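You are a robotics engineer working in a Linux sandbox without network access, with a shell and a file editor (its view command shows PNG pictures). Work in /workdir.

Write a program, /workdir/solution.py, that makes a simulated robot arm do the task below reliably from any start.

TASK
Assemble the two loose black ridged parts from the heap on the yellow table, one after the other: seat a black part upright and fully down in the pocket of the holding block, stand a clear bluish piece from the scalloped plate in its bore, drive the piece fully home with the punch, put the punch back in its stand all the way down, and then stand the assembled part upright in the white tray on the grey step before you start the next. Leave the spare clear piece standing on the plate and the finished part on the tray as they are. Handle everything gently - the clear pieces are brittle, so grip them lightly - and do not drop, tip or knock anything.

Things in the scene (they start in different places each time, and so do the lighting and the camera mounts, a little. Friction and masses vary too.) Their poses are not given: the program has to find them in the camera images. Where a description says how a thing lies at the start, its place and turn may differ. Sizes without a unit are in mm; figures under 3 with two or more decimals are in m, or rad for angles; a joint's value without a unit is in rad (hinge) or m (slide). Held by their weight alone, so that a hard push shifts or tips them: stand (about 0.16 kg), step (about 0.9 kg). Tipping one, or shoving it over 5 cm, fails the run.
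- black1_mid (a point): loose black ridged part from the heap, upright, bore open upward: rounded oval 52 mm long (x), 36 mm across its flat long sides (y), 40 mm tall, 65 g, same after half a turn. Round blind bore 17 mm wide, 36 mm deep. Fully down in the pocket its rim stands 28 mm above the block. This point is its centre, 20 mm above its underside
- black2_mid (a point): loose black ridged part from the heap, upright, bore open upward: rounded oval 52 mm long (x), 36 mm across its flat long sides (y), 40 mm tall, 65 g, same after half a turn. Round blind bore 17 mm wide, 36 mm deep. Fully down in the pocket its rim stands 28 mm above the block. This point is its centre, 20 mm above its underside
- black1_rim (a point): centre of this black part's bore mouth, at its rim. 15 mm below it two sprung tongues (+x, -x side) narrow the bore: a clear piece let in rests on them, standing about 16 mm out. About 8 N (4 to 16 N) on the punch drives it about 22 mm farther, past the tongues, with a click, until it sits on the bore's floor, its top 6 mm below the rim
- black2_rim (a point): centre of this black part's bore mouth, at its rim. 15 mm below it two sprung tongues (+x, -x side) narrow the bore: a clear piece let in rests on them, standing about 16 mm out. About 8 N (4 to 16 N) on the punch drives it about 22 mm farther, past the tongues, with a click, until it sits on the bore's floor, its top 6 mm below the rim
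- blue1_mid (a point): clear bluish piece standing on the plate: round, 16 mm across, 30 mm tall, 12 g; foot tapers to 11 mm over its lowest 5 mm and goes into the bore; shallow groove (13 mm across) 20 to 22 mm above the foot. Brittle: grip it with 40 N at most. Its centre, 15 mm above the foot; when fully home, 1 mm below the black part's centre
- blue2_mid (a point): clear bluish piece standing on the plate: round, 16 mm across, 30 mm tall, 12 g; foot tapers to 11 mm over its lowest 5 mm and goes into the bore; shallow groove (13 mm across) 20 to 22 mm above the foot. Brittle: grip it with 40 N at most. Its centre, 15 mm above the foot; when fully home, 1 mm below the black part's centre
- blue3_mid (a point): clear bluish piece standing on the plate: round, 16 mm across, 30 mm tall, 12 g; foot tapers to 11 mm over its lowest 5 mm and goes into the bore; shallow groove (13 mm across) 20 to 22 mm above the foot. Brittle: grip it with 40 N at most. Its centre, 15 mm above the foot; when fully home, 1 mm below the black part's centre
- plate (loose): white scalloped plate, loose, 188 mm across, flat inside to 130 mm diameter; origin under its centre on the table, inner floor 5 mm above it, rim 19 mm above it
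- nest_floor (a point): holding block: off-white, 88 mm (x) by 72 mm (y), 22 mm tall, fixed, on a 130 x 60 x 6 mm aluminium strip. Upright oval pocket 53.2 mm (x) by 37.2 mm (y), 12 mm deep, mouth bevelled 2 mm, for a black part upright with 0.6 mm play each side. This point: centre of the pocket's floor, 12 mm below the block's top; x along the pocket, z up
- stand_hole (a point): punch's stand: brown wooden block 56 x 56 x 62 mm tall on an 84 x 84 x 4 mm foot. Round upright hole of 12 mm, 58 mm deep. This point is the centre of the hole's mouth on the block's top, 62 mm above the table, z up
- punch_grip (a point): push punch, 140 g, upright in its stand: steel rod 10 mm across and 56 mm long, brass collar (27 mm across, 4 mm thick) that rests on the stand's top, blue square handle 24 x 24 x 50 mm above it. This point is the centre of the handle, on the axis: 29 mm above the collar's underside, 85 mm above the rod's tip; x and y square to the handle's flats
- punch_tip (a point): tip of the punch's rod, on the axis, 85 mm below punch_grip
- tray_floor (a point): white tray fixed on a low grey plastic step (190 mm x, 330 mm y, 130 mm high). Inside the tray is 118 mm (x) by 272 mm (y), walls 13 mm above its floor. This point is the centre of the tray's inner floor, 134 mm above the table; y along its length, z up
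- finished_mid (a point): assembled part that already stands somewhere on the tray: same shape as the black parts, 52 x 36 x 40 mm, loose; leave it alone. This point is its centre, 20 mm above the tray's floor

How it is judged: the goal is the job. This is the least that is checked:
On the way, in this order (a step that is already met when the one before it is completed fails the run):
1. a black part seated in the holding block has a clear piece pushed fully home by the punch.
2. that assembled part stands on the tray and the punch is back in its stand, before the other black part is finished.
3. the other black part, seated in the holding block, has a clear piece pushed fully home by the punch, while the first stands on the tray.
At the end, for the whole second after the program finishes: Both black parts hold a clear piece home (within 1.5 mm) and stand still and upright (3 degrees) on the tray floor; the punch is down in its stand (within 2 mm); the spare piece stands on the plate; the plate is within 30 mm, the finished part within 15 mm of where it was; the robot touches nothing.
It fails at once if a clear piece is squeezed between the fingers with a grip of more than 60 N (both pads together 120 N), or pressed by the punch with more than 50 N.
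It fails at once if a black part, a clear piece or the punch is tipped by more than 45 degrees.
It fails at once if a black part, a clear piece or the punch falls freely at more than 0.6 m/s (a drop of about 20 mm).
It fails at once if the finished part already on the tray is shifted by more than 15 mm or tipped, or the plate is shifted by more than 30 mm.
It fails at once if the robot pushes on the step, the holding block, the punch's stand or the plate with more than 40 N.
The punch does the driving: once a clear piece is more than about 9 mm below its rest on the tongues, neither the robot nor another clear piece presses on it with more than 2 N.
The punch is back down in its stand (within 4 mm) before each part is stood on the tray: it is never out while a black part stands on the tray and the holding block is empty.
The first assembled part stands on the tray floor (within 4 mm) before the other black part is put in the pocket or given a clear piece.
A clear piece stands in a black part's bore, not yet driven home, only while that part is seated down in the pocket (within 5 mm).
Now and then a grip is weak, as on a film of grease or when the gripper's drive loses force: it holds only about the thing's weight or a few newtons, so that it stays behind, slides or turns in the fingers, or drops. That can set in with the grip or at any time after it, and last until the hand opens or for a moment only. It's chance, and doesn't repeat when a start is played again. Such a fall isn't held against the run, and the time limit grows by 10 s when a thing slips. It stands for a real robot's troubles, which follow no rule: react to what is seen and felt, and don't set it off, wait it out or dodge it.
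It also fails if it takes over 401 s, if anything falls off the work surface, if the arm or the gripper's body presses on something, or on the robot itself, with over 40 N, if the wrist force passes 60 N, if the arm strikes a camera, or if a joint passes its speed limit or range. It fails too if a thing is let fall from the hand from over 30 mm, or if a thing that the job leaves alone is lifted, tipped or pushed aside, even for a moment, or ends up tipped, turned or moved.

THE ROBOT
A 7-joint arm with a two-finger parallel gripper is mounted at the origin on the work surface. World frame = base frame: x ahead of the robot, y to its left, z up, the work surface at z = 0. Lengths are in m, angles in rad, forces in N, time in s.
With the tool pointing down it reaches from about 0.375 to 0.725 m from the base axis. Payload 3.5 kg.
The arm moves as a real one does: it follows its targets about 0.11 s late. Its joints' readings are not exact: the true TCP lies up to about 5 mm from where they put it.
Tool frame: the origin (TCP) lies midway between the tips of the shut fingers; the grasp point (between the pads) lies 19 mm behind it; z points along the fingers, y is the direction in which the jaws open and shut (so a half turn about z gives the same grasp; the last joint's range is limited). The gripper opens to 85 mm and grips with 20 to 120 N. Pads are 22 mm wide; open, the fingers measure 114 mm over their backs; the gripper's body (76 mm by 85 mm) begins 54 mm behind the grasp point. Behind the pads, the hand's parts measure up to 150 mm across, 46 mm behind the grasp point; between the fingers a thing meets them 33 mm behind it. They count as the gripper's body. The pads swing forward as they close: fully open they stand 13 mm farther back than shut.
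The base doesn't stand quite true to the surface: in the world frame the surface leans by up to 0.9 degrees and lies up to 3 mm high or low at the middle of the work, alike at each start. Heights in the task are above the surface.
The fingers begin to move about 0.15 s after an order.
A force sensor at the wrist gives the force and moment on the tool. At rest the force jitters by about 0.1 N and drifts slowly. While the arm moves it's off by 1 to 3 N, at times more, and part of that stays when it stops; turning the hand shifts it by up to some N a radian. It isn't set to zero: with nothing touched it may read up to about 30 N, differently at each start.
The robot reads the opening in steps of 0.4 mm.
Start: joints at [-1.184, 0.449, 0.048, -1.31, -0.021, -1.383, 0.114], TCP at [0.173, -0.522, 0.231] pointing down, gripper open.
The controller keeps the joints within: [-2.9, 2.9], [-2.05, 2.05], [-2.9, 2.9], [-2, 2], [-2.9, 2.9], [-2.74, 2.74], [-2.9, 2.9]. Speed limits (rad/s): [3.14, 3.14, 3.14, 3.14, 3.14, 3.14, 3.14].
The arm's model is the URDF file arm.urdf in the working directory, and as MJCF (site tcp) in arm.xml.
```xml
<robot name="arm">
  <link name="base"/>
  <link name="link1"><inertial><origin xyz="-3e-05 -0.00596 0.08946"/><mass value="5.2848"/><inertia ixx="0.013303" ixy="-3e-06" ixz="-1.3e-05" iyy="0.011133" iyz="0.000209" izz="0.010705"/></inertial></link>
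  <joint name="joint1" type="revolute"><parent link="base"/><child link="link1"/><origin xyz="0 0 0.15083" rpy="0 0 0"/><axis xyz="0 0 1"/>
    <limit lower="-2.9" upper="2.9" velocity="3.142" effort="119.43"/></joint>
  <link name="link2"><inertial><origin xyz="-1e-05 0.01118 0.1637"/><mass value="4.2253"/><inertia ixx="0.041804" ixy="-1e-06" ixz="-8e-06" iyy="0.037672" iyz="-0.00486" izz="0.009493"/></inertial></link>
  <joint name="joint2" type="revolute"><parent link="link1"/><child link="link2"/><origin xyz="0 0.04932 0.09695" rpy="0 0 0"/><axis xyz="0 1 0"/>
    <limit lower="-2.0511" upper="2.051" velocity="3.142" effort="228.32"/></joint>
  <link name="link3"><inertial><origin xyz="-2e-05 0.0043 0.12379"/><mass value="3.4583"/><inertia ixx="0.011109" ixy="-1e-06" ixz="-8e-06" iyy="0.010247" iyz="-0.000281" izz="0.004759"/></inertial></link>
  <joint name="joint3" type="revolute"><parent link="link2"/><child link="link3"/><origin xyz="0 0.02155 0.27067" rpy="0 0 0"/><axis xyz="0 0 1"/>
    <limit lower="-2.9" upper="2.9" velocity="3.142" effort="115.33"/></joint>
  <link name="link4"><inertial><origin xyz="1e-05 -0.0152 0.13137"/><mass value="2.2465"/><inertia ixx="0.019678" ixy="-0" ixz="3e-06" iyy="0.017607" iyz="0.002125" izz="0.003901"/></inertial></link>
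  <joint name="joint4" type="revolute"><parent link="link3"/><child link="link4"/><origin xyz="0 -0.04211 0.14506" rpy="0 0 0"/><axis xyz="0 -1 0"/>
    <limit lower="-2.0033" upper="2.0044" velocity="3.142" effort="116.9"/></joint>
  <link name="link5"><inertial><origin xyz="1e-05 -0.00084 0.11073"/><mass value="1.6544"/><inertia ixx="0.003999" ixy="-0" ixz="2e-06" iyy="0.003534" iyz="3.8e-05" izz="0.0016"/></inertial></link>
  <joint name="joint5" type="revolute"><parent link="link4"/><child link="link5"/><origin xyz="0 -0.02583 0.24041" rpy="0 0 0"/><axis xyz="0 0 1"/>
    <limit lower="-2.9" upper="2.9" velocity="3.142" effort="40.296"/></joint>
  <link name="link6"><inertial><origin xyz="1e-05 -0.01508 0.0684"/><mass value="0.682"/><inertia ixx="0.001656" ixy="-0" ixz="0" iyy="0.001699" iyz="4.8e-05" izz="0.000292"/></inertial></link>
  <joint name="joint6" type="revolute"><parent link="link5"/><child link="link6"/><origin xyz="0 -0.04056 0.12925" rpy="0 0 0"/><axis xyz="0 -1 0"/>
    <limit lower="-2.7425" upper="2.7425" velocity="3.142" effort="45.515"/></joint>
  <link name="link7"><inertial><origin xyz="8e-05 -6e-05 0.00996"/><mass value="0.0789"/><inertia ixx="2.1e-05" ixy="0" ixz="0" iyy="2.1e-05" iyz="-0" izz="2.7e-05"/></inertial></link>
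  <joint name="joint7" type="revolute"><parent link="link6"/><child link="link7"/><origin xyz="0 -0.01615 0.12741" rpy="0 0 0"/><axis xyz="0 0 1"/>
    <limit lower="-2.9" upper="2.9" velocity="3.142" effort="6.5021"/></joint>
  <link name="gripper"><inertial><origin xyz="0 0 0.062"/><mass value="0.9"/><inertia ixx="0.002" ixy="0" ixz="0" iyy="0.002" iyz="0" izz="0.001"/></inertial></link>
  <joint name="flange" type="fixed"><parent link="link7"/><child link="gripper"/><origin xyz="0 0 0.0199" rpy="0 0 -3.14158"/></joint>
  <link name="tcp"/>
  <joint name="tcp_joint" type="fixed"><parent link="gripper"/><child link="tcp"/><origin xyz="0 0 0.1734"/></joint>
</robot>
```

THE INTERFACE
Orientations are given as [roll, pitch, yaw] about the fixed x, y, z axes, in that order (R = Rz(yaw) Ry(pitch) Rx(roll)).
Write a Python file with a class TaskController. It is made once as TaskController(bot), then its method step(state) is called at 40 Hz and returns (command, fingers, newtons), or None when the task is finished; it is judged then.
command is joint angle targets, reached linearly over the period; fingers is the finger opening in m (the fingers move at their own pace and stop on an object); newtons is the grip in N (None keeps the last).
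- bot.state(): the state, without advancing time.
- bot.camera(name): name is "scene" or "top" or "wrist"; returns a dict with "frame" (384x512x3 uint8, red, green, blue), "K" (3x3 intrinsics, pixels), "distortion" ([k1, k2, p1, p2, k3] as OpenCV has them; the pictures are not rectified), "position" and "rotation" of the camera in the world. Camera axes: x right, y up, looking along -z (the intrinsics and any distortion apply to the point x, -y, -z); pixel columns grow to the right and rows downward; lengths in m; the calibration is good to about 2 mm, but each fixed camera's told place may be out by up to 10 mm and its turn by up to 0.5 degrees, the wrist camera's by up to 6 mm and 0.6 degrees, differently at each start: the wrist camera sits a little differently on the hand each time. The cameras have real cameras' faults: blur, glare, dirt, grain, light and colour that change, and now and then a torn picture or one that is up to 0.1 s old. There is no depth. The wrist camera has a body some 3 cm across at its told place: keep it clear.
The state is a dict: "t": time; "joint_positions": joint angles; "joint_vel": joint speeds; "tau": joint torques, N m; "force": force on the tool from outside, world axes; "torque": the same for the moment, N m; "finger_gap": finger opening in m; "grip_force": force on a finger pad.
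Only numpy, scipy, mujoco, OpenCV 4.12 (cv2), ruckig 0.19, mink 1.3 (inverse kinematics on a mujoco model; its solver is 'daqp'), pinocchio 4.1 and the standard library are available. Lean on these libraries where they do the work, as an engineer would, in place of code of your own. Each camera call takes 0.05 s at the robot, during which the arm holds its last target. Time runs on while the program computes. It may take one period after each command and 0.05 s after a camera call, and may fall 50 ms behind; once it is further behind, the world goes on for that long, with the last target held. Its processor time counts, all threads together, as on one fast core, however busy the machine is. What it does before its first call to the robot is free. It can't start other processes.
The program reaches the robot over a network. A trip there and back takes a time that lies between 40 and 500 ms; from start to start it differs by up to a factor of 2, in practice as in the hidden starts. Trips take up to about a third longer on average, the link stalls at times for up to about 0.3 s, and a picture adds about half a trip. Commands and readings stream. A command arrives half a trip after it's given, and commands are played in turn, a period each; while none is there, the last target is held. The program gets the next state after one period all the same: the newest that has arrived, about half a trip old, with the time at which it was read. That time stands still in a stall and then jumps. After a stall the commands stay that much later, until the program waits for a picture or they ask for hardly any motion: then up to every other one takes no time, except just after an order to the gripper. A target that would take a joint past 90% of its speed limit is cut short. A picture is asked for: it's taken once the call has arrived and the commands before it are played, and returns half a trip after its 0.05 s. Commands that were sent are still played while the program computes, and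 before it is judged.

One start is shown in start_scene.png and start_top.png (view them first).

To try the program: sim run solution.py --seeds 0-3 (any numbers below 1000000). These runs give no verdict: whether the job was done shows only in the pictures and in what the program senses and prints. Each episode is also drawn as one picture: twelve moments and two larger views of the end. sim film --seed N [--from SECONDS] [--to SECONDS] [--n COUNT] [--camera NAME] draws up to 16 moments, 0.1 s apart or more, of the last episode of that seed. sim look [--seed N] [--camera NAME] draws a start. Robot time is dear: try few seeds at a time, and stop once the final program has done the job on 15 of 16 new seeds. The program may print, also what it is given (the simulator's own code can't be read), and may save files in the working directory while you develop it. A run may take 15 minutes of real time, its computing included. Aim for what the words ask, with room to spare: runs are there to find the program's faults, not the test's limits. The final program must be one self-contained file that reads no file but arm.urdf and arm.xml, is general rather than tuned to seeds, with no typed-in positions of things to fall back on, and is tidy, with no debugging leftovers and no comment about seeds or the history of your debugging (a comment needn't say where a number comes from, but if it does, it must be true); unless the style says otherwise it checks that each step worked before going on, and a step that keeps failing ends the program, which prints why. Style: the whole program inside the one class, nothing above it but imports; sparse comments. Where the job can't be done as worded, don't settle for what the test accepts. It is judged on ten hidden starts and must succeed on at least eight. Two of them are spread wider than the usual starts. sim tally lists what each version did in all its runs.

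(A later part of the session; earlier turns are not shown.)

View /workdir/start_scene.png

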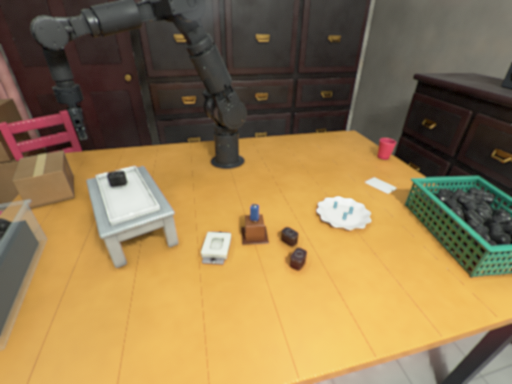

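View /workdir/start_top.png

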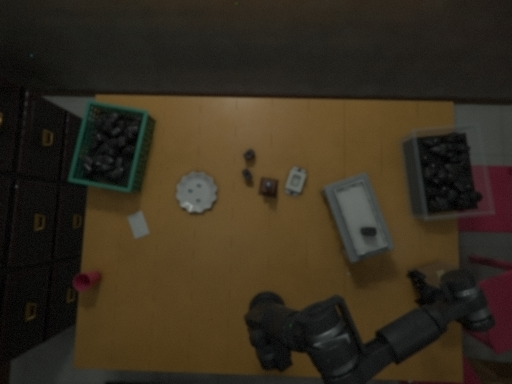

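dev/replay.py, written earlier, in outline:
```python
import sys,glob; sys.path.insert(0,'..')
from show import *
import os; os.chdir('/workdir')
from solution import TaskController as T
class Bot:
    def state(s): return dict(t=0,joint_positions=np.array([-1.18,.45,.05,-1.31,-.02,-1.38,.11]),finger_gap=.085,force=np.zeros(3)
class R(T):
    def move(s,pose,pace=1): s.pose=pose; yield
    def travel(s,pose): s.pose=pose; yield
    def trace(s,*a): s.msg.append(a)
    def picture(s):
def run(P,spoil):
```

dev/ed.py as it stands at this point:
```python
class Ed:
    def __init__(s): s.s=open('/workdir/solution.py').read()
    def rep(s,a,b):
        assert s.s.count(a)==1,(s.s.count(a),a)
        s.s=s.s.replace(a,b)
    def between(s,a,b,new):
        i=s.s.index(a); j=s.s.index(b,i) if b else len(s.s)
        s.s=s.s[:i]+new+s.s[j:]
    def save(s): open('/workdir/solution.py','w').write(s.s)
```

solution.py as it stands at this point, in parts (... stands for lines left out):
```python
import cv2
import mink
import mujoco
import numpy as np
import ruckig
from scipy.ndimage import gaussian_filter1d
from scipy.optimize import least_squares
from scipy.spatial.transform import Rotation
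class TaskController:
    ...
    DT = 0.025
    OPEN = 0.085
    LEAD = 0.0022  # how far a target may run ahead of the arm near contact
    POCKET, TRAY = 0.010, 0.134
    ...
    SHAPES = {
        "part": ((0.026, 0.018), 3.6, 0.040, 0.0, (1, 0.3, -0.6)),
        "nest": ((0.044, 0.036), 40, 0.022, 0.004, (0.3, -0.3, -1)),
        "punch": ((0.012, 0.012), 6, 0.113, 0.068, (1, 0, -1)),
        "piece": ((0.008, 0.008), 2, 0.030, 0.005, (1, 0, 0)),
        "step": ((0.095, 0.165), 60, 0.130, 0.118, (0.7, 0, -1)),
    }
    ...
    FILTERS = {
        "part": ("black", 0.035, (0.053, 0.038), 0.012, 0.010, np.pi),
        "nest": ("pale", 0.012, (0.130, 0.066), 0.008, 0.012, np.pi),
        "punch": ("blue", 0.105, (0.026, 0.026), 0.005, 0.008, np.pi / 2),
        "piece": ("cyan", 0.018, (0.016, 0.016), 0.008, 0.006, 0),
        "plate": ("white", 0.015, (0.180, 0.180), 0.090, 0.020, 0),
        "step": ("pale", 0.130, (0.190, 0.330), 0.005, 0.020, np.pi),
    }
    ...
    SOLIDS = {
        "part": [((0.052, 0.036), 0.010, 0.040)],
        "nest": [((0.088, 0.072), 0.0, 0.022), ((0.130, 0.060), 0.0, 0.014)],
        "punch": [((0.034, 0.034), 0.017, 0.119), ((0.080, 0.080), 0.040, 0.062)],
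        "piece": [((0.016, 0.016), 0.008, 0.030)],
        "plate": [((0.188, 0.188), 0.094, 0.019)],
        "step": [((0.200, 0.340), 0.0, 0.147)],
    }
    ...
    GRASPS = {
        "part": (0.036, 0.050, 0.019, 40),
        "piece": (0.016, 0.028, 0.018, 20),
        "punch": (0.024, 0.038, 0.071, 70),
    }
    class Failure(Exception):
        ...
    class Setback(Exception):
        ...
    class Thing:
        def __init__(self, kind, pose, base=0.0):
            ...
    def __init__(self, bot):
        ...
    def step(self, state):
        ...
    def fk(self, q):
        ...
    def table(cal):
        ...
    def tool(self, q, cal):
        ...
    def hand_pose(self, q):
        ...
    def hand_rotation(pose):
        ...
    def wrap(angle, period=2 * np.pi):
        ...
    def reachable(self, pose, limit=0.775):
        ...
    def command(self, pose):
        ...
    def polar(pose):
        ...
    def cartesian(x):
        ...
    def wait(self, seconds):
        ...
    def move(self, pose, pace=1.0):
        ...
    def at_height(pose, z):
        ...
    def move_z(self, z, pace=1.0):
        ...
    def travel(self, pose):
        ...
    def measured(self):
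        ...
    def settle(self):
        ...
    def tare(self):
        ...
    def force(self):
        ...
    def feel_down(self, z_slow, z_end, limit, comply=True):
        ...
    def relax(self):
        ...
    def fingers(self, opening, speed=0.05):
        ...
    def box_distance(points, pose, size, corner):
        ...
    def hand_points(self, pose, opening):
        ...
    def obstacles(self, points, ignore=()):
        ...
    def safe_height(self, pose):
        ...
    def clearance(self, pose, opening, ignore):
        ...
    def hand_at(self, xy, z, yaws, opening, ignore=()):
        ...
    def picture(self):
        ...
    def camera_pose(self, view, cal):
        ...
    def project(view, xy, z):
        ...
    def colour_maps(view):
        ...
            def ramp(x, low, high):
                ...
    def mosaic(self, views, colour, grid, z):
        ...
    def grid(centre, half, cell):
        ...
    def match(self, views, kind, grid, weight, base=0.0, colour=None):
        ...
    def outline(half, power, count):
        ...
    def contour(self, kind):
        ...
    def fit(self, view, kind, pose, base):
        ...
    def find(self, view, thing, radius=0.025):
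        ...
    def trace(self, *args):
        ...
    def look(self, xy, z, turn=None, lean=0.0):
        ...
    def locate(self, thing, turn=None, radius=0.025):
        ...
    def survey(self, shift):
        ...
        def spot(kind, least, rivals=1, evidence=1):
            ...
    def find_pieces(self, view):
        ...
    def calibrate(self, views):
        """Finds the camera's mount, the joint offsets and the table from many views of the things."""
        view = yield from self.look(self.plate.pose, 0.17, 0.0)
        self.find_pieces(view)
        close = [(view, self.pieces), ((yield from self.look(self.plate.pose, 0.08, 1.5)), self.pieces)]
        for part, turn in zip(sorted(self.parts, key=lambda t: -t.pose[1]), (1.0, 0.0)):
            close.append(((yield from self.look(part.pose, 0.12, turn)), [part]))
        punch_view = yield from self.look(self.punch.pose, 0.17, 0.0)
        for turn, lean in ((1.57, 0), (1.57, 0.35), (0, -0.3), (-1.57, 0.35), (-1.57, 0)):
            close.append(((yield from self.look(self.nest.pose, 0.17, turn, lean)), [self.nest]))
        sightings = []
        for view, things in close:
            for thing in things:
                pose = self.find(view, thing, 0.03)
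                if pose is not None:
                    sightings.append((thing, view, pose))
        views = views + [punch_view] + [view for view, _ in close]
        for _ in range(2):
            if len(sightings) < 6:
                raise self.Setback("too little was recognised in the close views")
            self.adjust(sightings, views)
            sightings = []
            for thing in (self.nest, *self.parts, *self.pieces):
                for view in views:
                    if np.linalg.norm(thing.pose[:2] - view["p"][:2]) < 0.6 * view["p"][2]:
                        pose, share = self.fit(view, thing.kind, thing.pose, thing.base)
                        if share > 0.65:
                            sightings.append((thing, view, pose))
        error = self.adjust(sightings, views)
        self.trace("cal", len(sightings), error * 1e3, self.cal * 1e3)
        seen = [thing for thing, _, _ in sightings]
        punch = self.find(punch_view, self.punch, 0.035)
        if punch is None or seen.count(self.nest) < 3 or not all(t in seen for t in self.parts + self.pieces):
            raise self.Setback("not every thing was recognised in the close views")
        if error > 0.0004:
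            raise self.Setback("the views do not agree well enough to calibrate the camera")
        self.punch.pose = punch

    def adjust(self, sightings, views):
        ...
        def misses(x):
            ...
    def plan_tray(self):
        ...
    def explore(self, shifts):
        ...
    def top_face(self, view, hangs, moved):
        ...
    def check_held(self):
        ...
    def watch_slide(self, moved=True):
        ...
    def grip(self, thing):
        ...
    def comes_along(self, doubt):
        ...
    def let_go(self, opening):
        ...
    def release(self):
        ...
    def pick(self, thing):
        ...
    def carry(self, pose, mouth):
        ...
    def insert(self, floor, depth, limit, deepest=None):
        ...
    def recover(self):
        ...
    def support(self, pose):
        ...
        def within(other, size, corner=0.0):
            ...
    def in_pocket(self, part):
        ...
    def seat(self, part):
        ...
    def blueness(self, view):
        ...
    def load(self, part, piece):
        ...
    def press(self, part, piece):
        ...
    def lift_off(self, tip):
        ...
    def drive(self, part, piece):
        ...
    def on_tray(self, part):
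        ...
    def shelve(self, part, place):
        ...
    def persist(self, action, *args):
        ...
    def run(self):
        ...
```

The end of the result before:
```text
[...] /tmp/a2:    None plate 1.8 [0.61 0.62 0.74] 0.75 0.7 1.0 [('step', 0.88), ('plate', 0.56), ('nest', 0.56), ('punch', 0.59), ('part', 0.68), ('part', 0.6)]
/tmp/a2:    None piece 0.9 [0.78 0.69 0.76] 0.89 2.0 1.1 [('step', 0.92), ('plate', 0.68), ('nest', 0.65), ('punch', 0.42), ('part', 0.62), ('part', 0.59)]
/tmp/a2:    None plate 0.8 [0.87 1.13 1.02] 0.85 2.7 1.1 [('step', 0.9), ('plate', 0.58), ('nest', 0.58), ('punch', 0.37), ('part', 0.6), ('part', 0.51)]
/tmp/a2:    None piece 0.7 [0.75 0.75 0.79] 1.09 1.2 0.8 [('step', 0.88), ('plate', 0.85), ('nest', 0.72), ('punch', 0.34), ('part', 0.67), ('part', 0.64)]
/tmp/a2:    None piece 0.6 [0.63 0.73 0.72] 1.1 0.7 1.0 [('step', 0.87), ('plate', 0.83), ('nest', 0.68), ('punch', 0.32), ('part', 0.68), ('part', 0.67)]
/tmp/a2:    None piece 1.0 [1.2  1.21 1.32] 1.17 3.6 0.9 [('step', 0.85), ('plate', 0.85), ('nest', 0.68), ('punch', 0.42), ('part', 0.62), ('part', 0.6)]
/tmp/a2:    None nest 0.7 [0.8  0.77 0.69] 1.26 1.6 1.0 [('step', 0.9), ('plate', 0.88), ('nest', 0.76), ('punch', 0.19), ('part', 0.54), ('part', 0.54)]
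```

```bash
cd /workdir/dev; python - <<'E'
from replay import *
L,P=load(43373); c=run(P,lambda x:x)
for m in c.msg:
    if m[0] in('find','cal'): print(*m)
L,P=load(3241); rng=np.random.default_rng(0)
for g,gam,ns,bl in (([1.37,.98,1.32],.82,2.7,.4),([.69,.66,.67],.87,3.8,1.1),([1.14,.98,1.04],1.06,1.3,.4)):
    c=run(P,lambda x:np.clip(cv2.GaussianBlur(255*(x/255)**gam*g+8,(0,0),bl)+rng.normal(0,ns,x.shape),0,255).astype(np.float32))
    print(c.fail)
    for m in c.msg:
        if m[0] in('cal',) or m[0]=='find' and (m[1]=='punch' or max(m[3:5])<.7): print(*m)
E
```

```text
find piece 0.8158644 1.0 1.0 [-0.6  -0.13  0.  ]
find piece 0.83481485 1.0 1.0 [-0.38 -1.41  0.  ]
find piece 0.68437636 1.0 1.0 [0.65 0.99 0.  ]
find piece 0.72723866 1.0 1.0 [5.8  1.99 0.  ]
find piece 0.82355857 0.765625 0.0 [5.38 1.45 0.  ]
find piece 0.8033881 1.0 0.0 [ 5.99  3.21 -0.  ]
find part 0.0 0.0 0.0 [ -71.5   -71.5  -174.01]
find part 6.3851205e-18 0.0 0.0 [-13. -10.  60.]
find nest 0.7649024 0.95 0.52 [ 4.62 -5.18  2.27]
find nest 0.7710284 0.89 0.42 [ 3.76 -5.34  2.2 ]
find nest 0.72900176 0.65 0.65 [-1.88 -1.03  2.01]
find nest 0.7566071 0.96 0.96 [3.85 4.86 2.31]
find nest 0.7638688 0.94 0.94 [3.4  4.07 2.22]
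cal 24 0.06555007388200812 [ 2.57 -4.19  0.32  4.04  8.44  0.5   0.    3.46  0.26 -3.71  2.67 -1.56 -0.43  0.52  9.8  -5.3 ]
find punch 0.42649516 1.0 0.421875 [-0.91  6.37  1.8 ]
not every thing was recognised in the close views
find piece 0.43049845 0.15625 0.0 [ -5.48 -18.17  -0.  ]
find piece 0.46768573 0.0 0.0 [5.5 7.  0. ]
cal 22 0.07730586721683791 [ 4.18 -1.62 -1.94  1.41 -3.17 -9.5   0.01  5.09 -0.21 -3.8   2.15 -0.99 -1.11 -0.07  9.66 -2.62]
find punch 0.5343845 0.875 0.21875 [1.27 7.57 9.15]
None
find nest 0.6420605 0.32 0.47 [-3.58  4.    0.14]
cal 22 0.10199964208608353 [  4.27  -1.46  -0.84   1.01  -3.5  -10.55   0.     5.37   0.23  -3.24   2.27  -0.99  -1.23  -0.44   7.34  -7.25]
find punch 0.34985155 0.640625 0.265625 [2.15 7.1  8.06]
None
find nest 0.70948976 0.66 0.67 [-3.39  3.7   0.06]
cal 26 0.06026915392173571 [ 4.12 -1.74 -1.98  1.71 -2.82 -9.52  0.    4.86 -0.47 -3.75  2.4  -1.11 -1.13  0.09  9.56 -4.68]
find punch 0.43003726 0.921875 0.28125 [1.51 7.46 9.32]
```

```bash
cd /workdir/dev; python - <<'E'
from ed import *
e=Ed()
e.rep('''        punch = self.find(punch_view, self.punch, 0.035)
        if punch is None or seen.count''','''        if seen.count''')
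e.rep('''        self.punch.pose = punch
''','''        pose = self.find(punch_view, self.punch, 0.035)
        if pose is None:
            yield from self.locate(self.punch, radius=0.035)
        else:
            self.punch.pose = pose
''')
e.save()
E
cd ..; mkdir -p data/b2; mv data/r_* data/b2/; cat solution.py dev/wrap.py > dev/dbg2.py; cat >> dev/dbg2.py <<'E'
    def run(s):
        places = yield from s.persist(s.explore, iter((0, 0.15, -0.15, 0.08, -0.08)))
        print([(t.kind,np.round(t.pose[:2]*1e3).tolist()) for t in s.things if t.kind!='piece'], np.round(places*1e3).tolist())
E
time sim run dev/dbg2.py --seeds 8-19 | grep -v "drawn\|peaks\|printed"; grep -h "cal \|^.... tray\|step 0\|finished" data/r_*.txt
```

```text
seed 8: ran (36.74 s, 2.48 s of it while the program computed)
    id 1691
    [('step', [519.0, -417.0]), ('plate', [396.0, 292.0]), ('nest', [429.0, -48.0]), ('punch', [706.0, -136.0]), ('part', [674.0, 165.0]), ('part', [532.0, 189.0]), ('part', [562.0, -413.0])] [[489.0, -406.0], [439.0, -460.0]]
seed 9: ran (36.27 s, 2.65 s of it while the program computed)
    id 43443
    [('step', [503.0, -242.0]), ('plate', [360.0, 320.0]), ('nest', [509.0, -9.0]), ('punch', [681.0, 4.0]), ('part', [560.0, 124.0]), ('part', [573.0, 219.0]), ('part', [522.0, -232.0])] [[594.0, -228.0], [452.0, -262.0]]
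seed 10: ran (35.72 s, 2.62 s of it while the program computed)
    id 27991
    [('step', [455.0, -413.0]), ('plate', [536.0, 348.0]), ('nest', [522.0, -54.0]), ('punch', [693.0, -160.0]), ('part', [596.0, 121.0]), ('part', [629.0, 222.0]), ('part', [504.0, -397.0])] [[428.0, -405.0], [380.0, -464.0]]
seed 11: ran (38.01 s, 2.51 s of it while the program computed)
    id 65189
    [('step', [509.0, -402.0]), ('plate', [564.0, 328.0]), ('nest', [454.0, -115.0]), ('punch', [697.0, -111.0]), ('part', [424.0, 218.0]), ('part', [600.0, 26.0]), ('part', [453.0, -413.0])] [[586.0, -351.0], [535.0, -413.0]]
seed 12: ran (36.29 s, 2.67 s of it while the program computed)
    id 34076
    [('step', [614.0, -364.0]), ('plate', [488.0, 436.0]), ('nest', [577.0, -98.0]), ('punch', [715.0, -5.0]), ('part', [579.0, 239.0]), ('part', [588.0, 84.0]), ('part', [582.0, -378.0])] [[629.0, -339.0], [543.0, -424.0]]
seed 13: ran (36.29 s, 2.81 s of it while the program computed)
    id 20925
    [('step', [575.0, -415.0]), ('plate', [476.0, 348.0]), ('nest', [474.0, 114.0]), ('punch', [625.0, -46.0]), ('part', [614.0, 86.0]), ('part', [514.0, -3.0]), ('part', [570.0, -423.0])] [[614.0, -365.0], [504.0, -461.0]]
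seed 14: ran (36.23 s, 2.58 s of it while the program computed)
    id 53856
    [('step', [556.0, -351.0]), ('plate', [376.0, 424.0]), ('nest', [545.0, -18.0]), ('punch', [580.0, -134.0]), ('part', [656.0, 51.0]), ('part', [451.0, 98.0]), ('part', [500.0, -374.0])] [[630.0, -297.0], [579.0, -361.0]]
seed 15: ran (38.17 s, 2.58 s of it while the program computed)
    id 19110
    [('step', [479.0, -285.0]), ('plate', [448.0, 452.0]), ('nest', [448.0, -57.0]), ('punch', [607.0, -20.0]), ('part', [662.0, 211.0]), ('part', [539.0, 84.0]), ('part', [462.0, -290.0])] [[405.0, -339.0], [534.0, -261.0]]
seed 16: ran (36.67 s, 2.58 s of it while the program computed)
    id 47790
    [('step', [584.0, -340.0]), ('plate', [428.0, 316.0]), ('nest', [484.0, 36.0]), ('punch', [692.0, -42.0]), ('part', [500.0, 155.0]), ('part', [653.0, 221.0]), ('part', [510.0, -375.0])] [[654.0, -280.0], [589.0, -338.0]]
seed 17: ran (53.21 s, 5.09 s of it while the program computed)
    id 109275
    8 s: no part found on the table
    18 s: no part found on the table
    30 s: no part found on the table
    40 s: no part found on the table
    51 s: no part found on the table
    Stopped at 50 s: the step 'explore' keeps failing
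seed 18: ran (37.18 s, 2.51 s of it while the program computed)
    id 46496
    [('step', [648.0, -239.0]), ('plate', [504.0, 388.0]), ('nest', [515.0, 90.0]), ('punch', [676.0, 28.0]), ('part', [517.0, 191.0]), ('part', [649.0, 131.0]), ('part', [565.0, -274.0])] [[686.0, -194.0], [645.0, -263.0]]
seed 19: ran (38.18 s, 2.61 s of it while the program computed)
    id 35301
    [('step', [556.0, -403.0]), ('plate', [532.0, 412.0]), ('nest', [417.0, -110.0]), ('punch', [538.0, 10.0]), ('part', [520.0, 178.0]), ('part', [663.0, 72.0]), ('part', [608.0, -369.0])] [[551.0, -427.0], [468.0, -427.0]]
12 run
31.7 cal 26 0.06106 [  1.33   0.92   1.2    2.38  -2.06 -10.59   0.     2.21  -0.37  -4.48   3.24  -0.39  -1.16   1.     3.29  -5.37]
35.2 step 0.8125 [3.15 2.9  0.62]
35.2 finished [ 0.56 -0.41  1.15] 0.6724
35.2 tray 0.04205
33.0 cal 27 0.04146 [-2.15  3.65  1.77 10.5   4.51 -5.09  0.    1.01  1.77 -5.78  2.1   0.13 -0.96  0.85 10.46 -5.72]
36.6 step 0.7656 [-0.78 -0.64 -0.46]
36.6 finished [ 0.46 -0.29  1.15] 0.612
36.6 tray 0.04821
30.7 cal 32 0.08979 [ 0.39 -3.57  1.8  -3.06 -4.04 -7.43  0.02  0.73  0.95 -4.01  2.4  -1.85 -0.94  1.54  8.82 -3.74]
34.8 step 0.625 [2.69 9.49 3.23]
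34.8 finished [ 0.57 -0.42  1.57] 0.7037
34.8 tray 0.03985
30.5 cal 28 0.06813 [ 3.61  2.24 -3.53  1.31  4.3  -1.54 -0.    2.96  1.68 -3.87  1.67 -0.75 -0.24 -0.17  6.58 -9.95]
34.2 step 0.8125 [-1.31 -4.71 -1.68]
34.2 finished [ 0.5  -0.4   1.26] 0.6741
34.2 tray 0.04718
31.4 cal 26 0.06346 [-2.04 -1.33  2.67  1.97  5.22 -5.83  0.01  0.65  1.65 -4.05  1.9  -0.09 -1.33  0.51 10.9  -1.32]
34.8 step 0.9375 [ 1.86 -0.23 -2.48]
34.8 finished [ 0.58 -0.38  1.78] 0.7073
34.8 tray 0.02558
33.3 cal 26 0.08192 [  2.06   1.44  -0.25  -4.45   2.47 -11.55   0.01   2.14   0.45  -3.47   2.11  -1.34  -1.5    0.68   8.88  -6.03]
36.6 step 0.7812 [0.12 1.27 0.81]
36.6 finished [ 0.61 -0.37  1.57] 0.6911
36.6 tray 0.04952
31.4 cal 27 0.07952 [ 0.8  -3.68  2.17 -5.27 -0.17 -4.34 -0.   -0.87  0.73 -4.66  3.09 -1.02 -0.87  1.5   5.89 -2.53]
34.7 step 0.7969 [-0.93  6.09 -2.64]
34.7 finished [ 0.52 -0.23  1.05] 0.6729
34.7 tray 0.04425
31.9 cal 32 0.08791 [ 3.1  -2.58  3.52  1.94  2.06 -9.06  0.01  1.19  0.7  -3.16  2.25 -2.18 -1.48  2.67  3.1   0.22]
35.6 step 0.7969 [ 4.07  5.45 -0.55]
35.6 finished [ 0.57 -0.27  1.36] 0.5991
35.6 tray 0.04695
31.4 cal 32 0.07974 [ 2.81 -0.02  2.61  3.3  -1.63 -7.56 -0.   -0.56  0.63 -5.92  2.55 -0.21 -1.    1.    9.51 -6.58]
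35.2 step 0.8906 [ 4.13 -0.05 -2.08]
35.2 finished [ 0.51 -0.38  1.47] 0.6398
35.2 tray 0.05328
31.1 cal 27 0.07188 [ 2.81 -3.34  0.52 -0.94  5.19 -4.5  -0.01  0.82  0.01 -4.32  2.78 -0.79 -1.11  0.42 11.43 -6.41]
34.7 step 0.875 [ 0.25  1.5  -0.4 ]
34.7 finished [ 0.5  -0.37  1.68] 0.6912
34.7 tray 0.04744
33.0 cal 24 0.05322 [ 4.43 -1.88 -2.33  3.13 -7.23 -7.47  0.    3.   -0.89 -2.79  2.59 -1.83 -0.83  0.76  5.33  2.18]
36.5 step 0.7812 [5.06 2.25 3.14]
36.5 finished [ 0.45 -0.41  1.36] 0.7308
36.5 tray 0.04724

real	2m59.257s
user	0m0.023s
sys	0m0.011s
```

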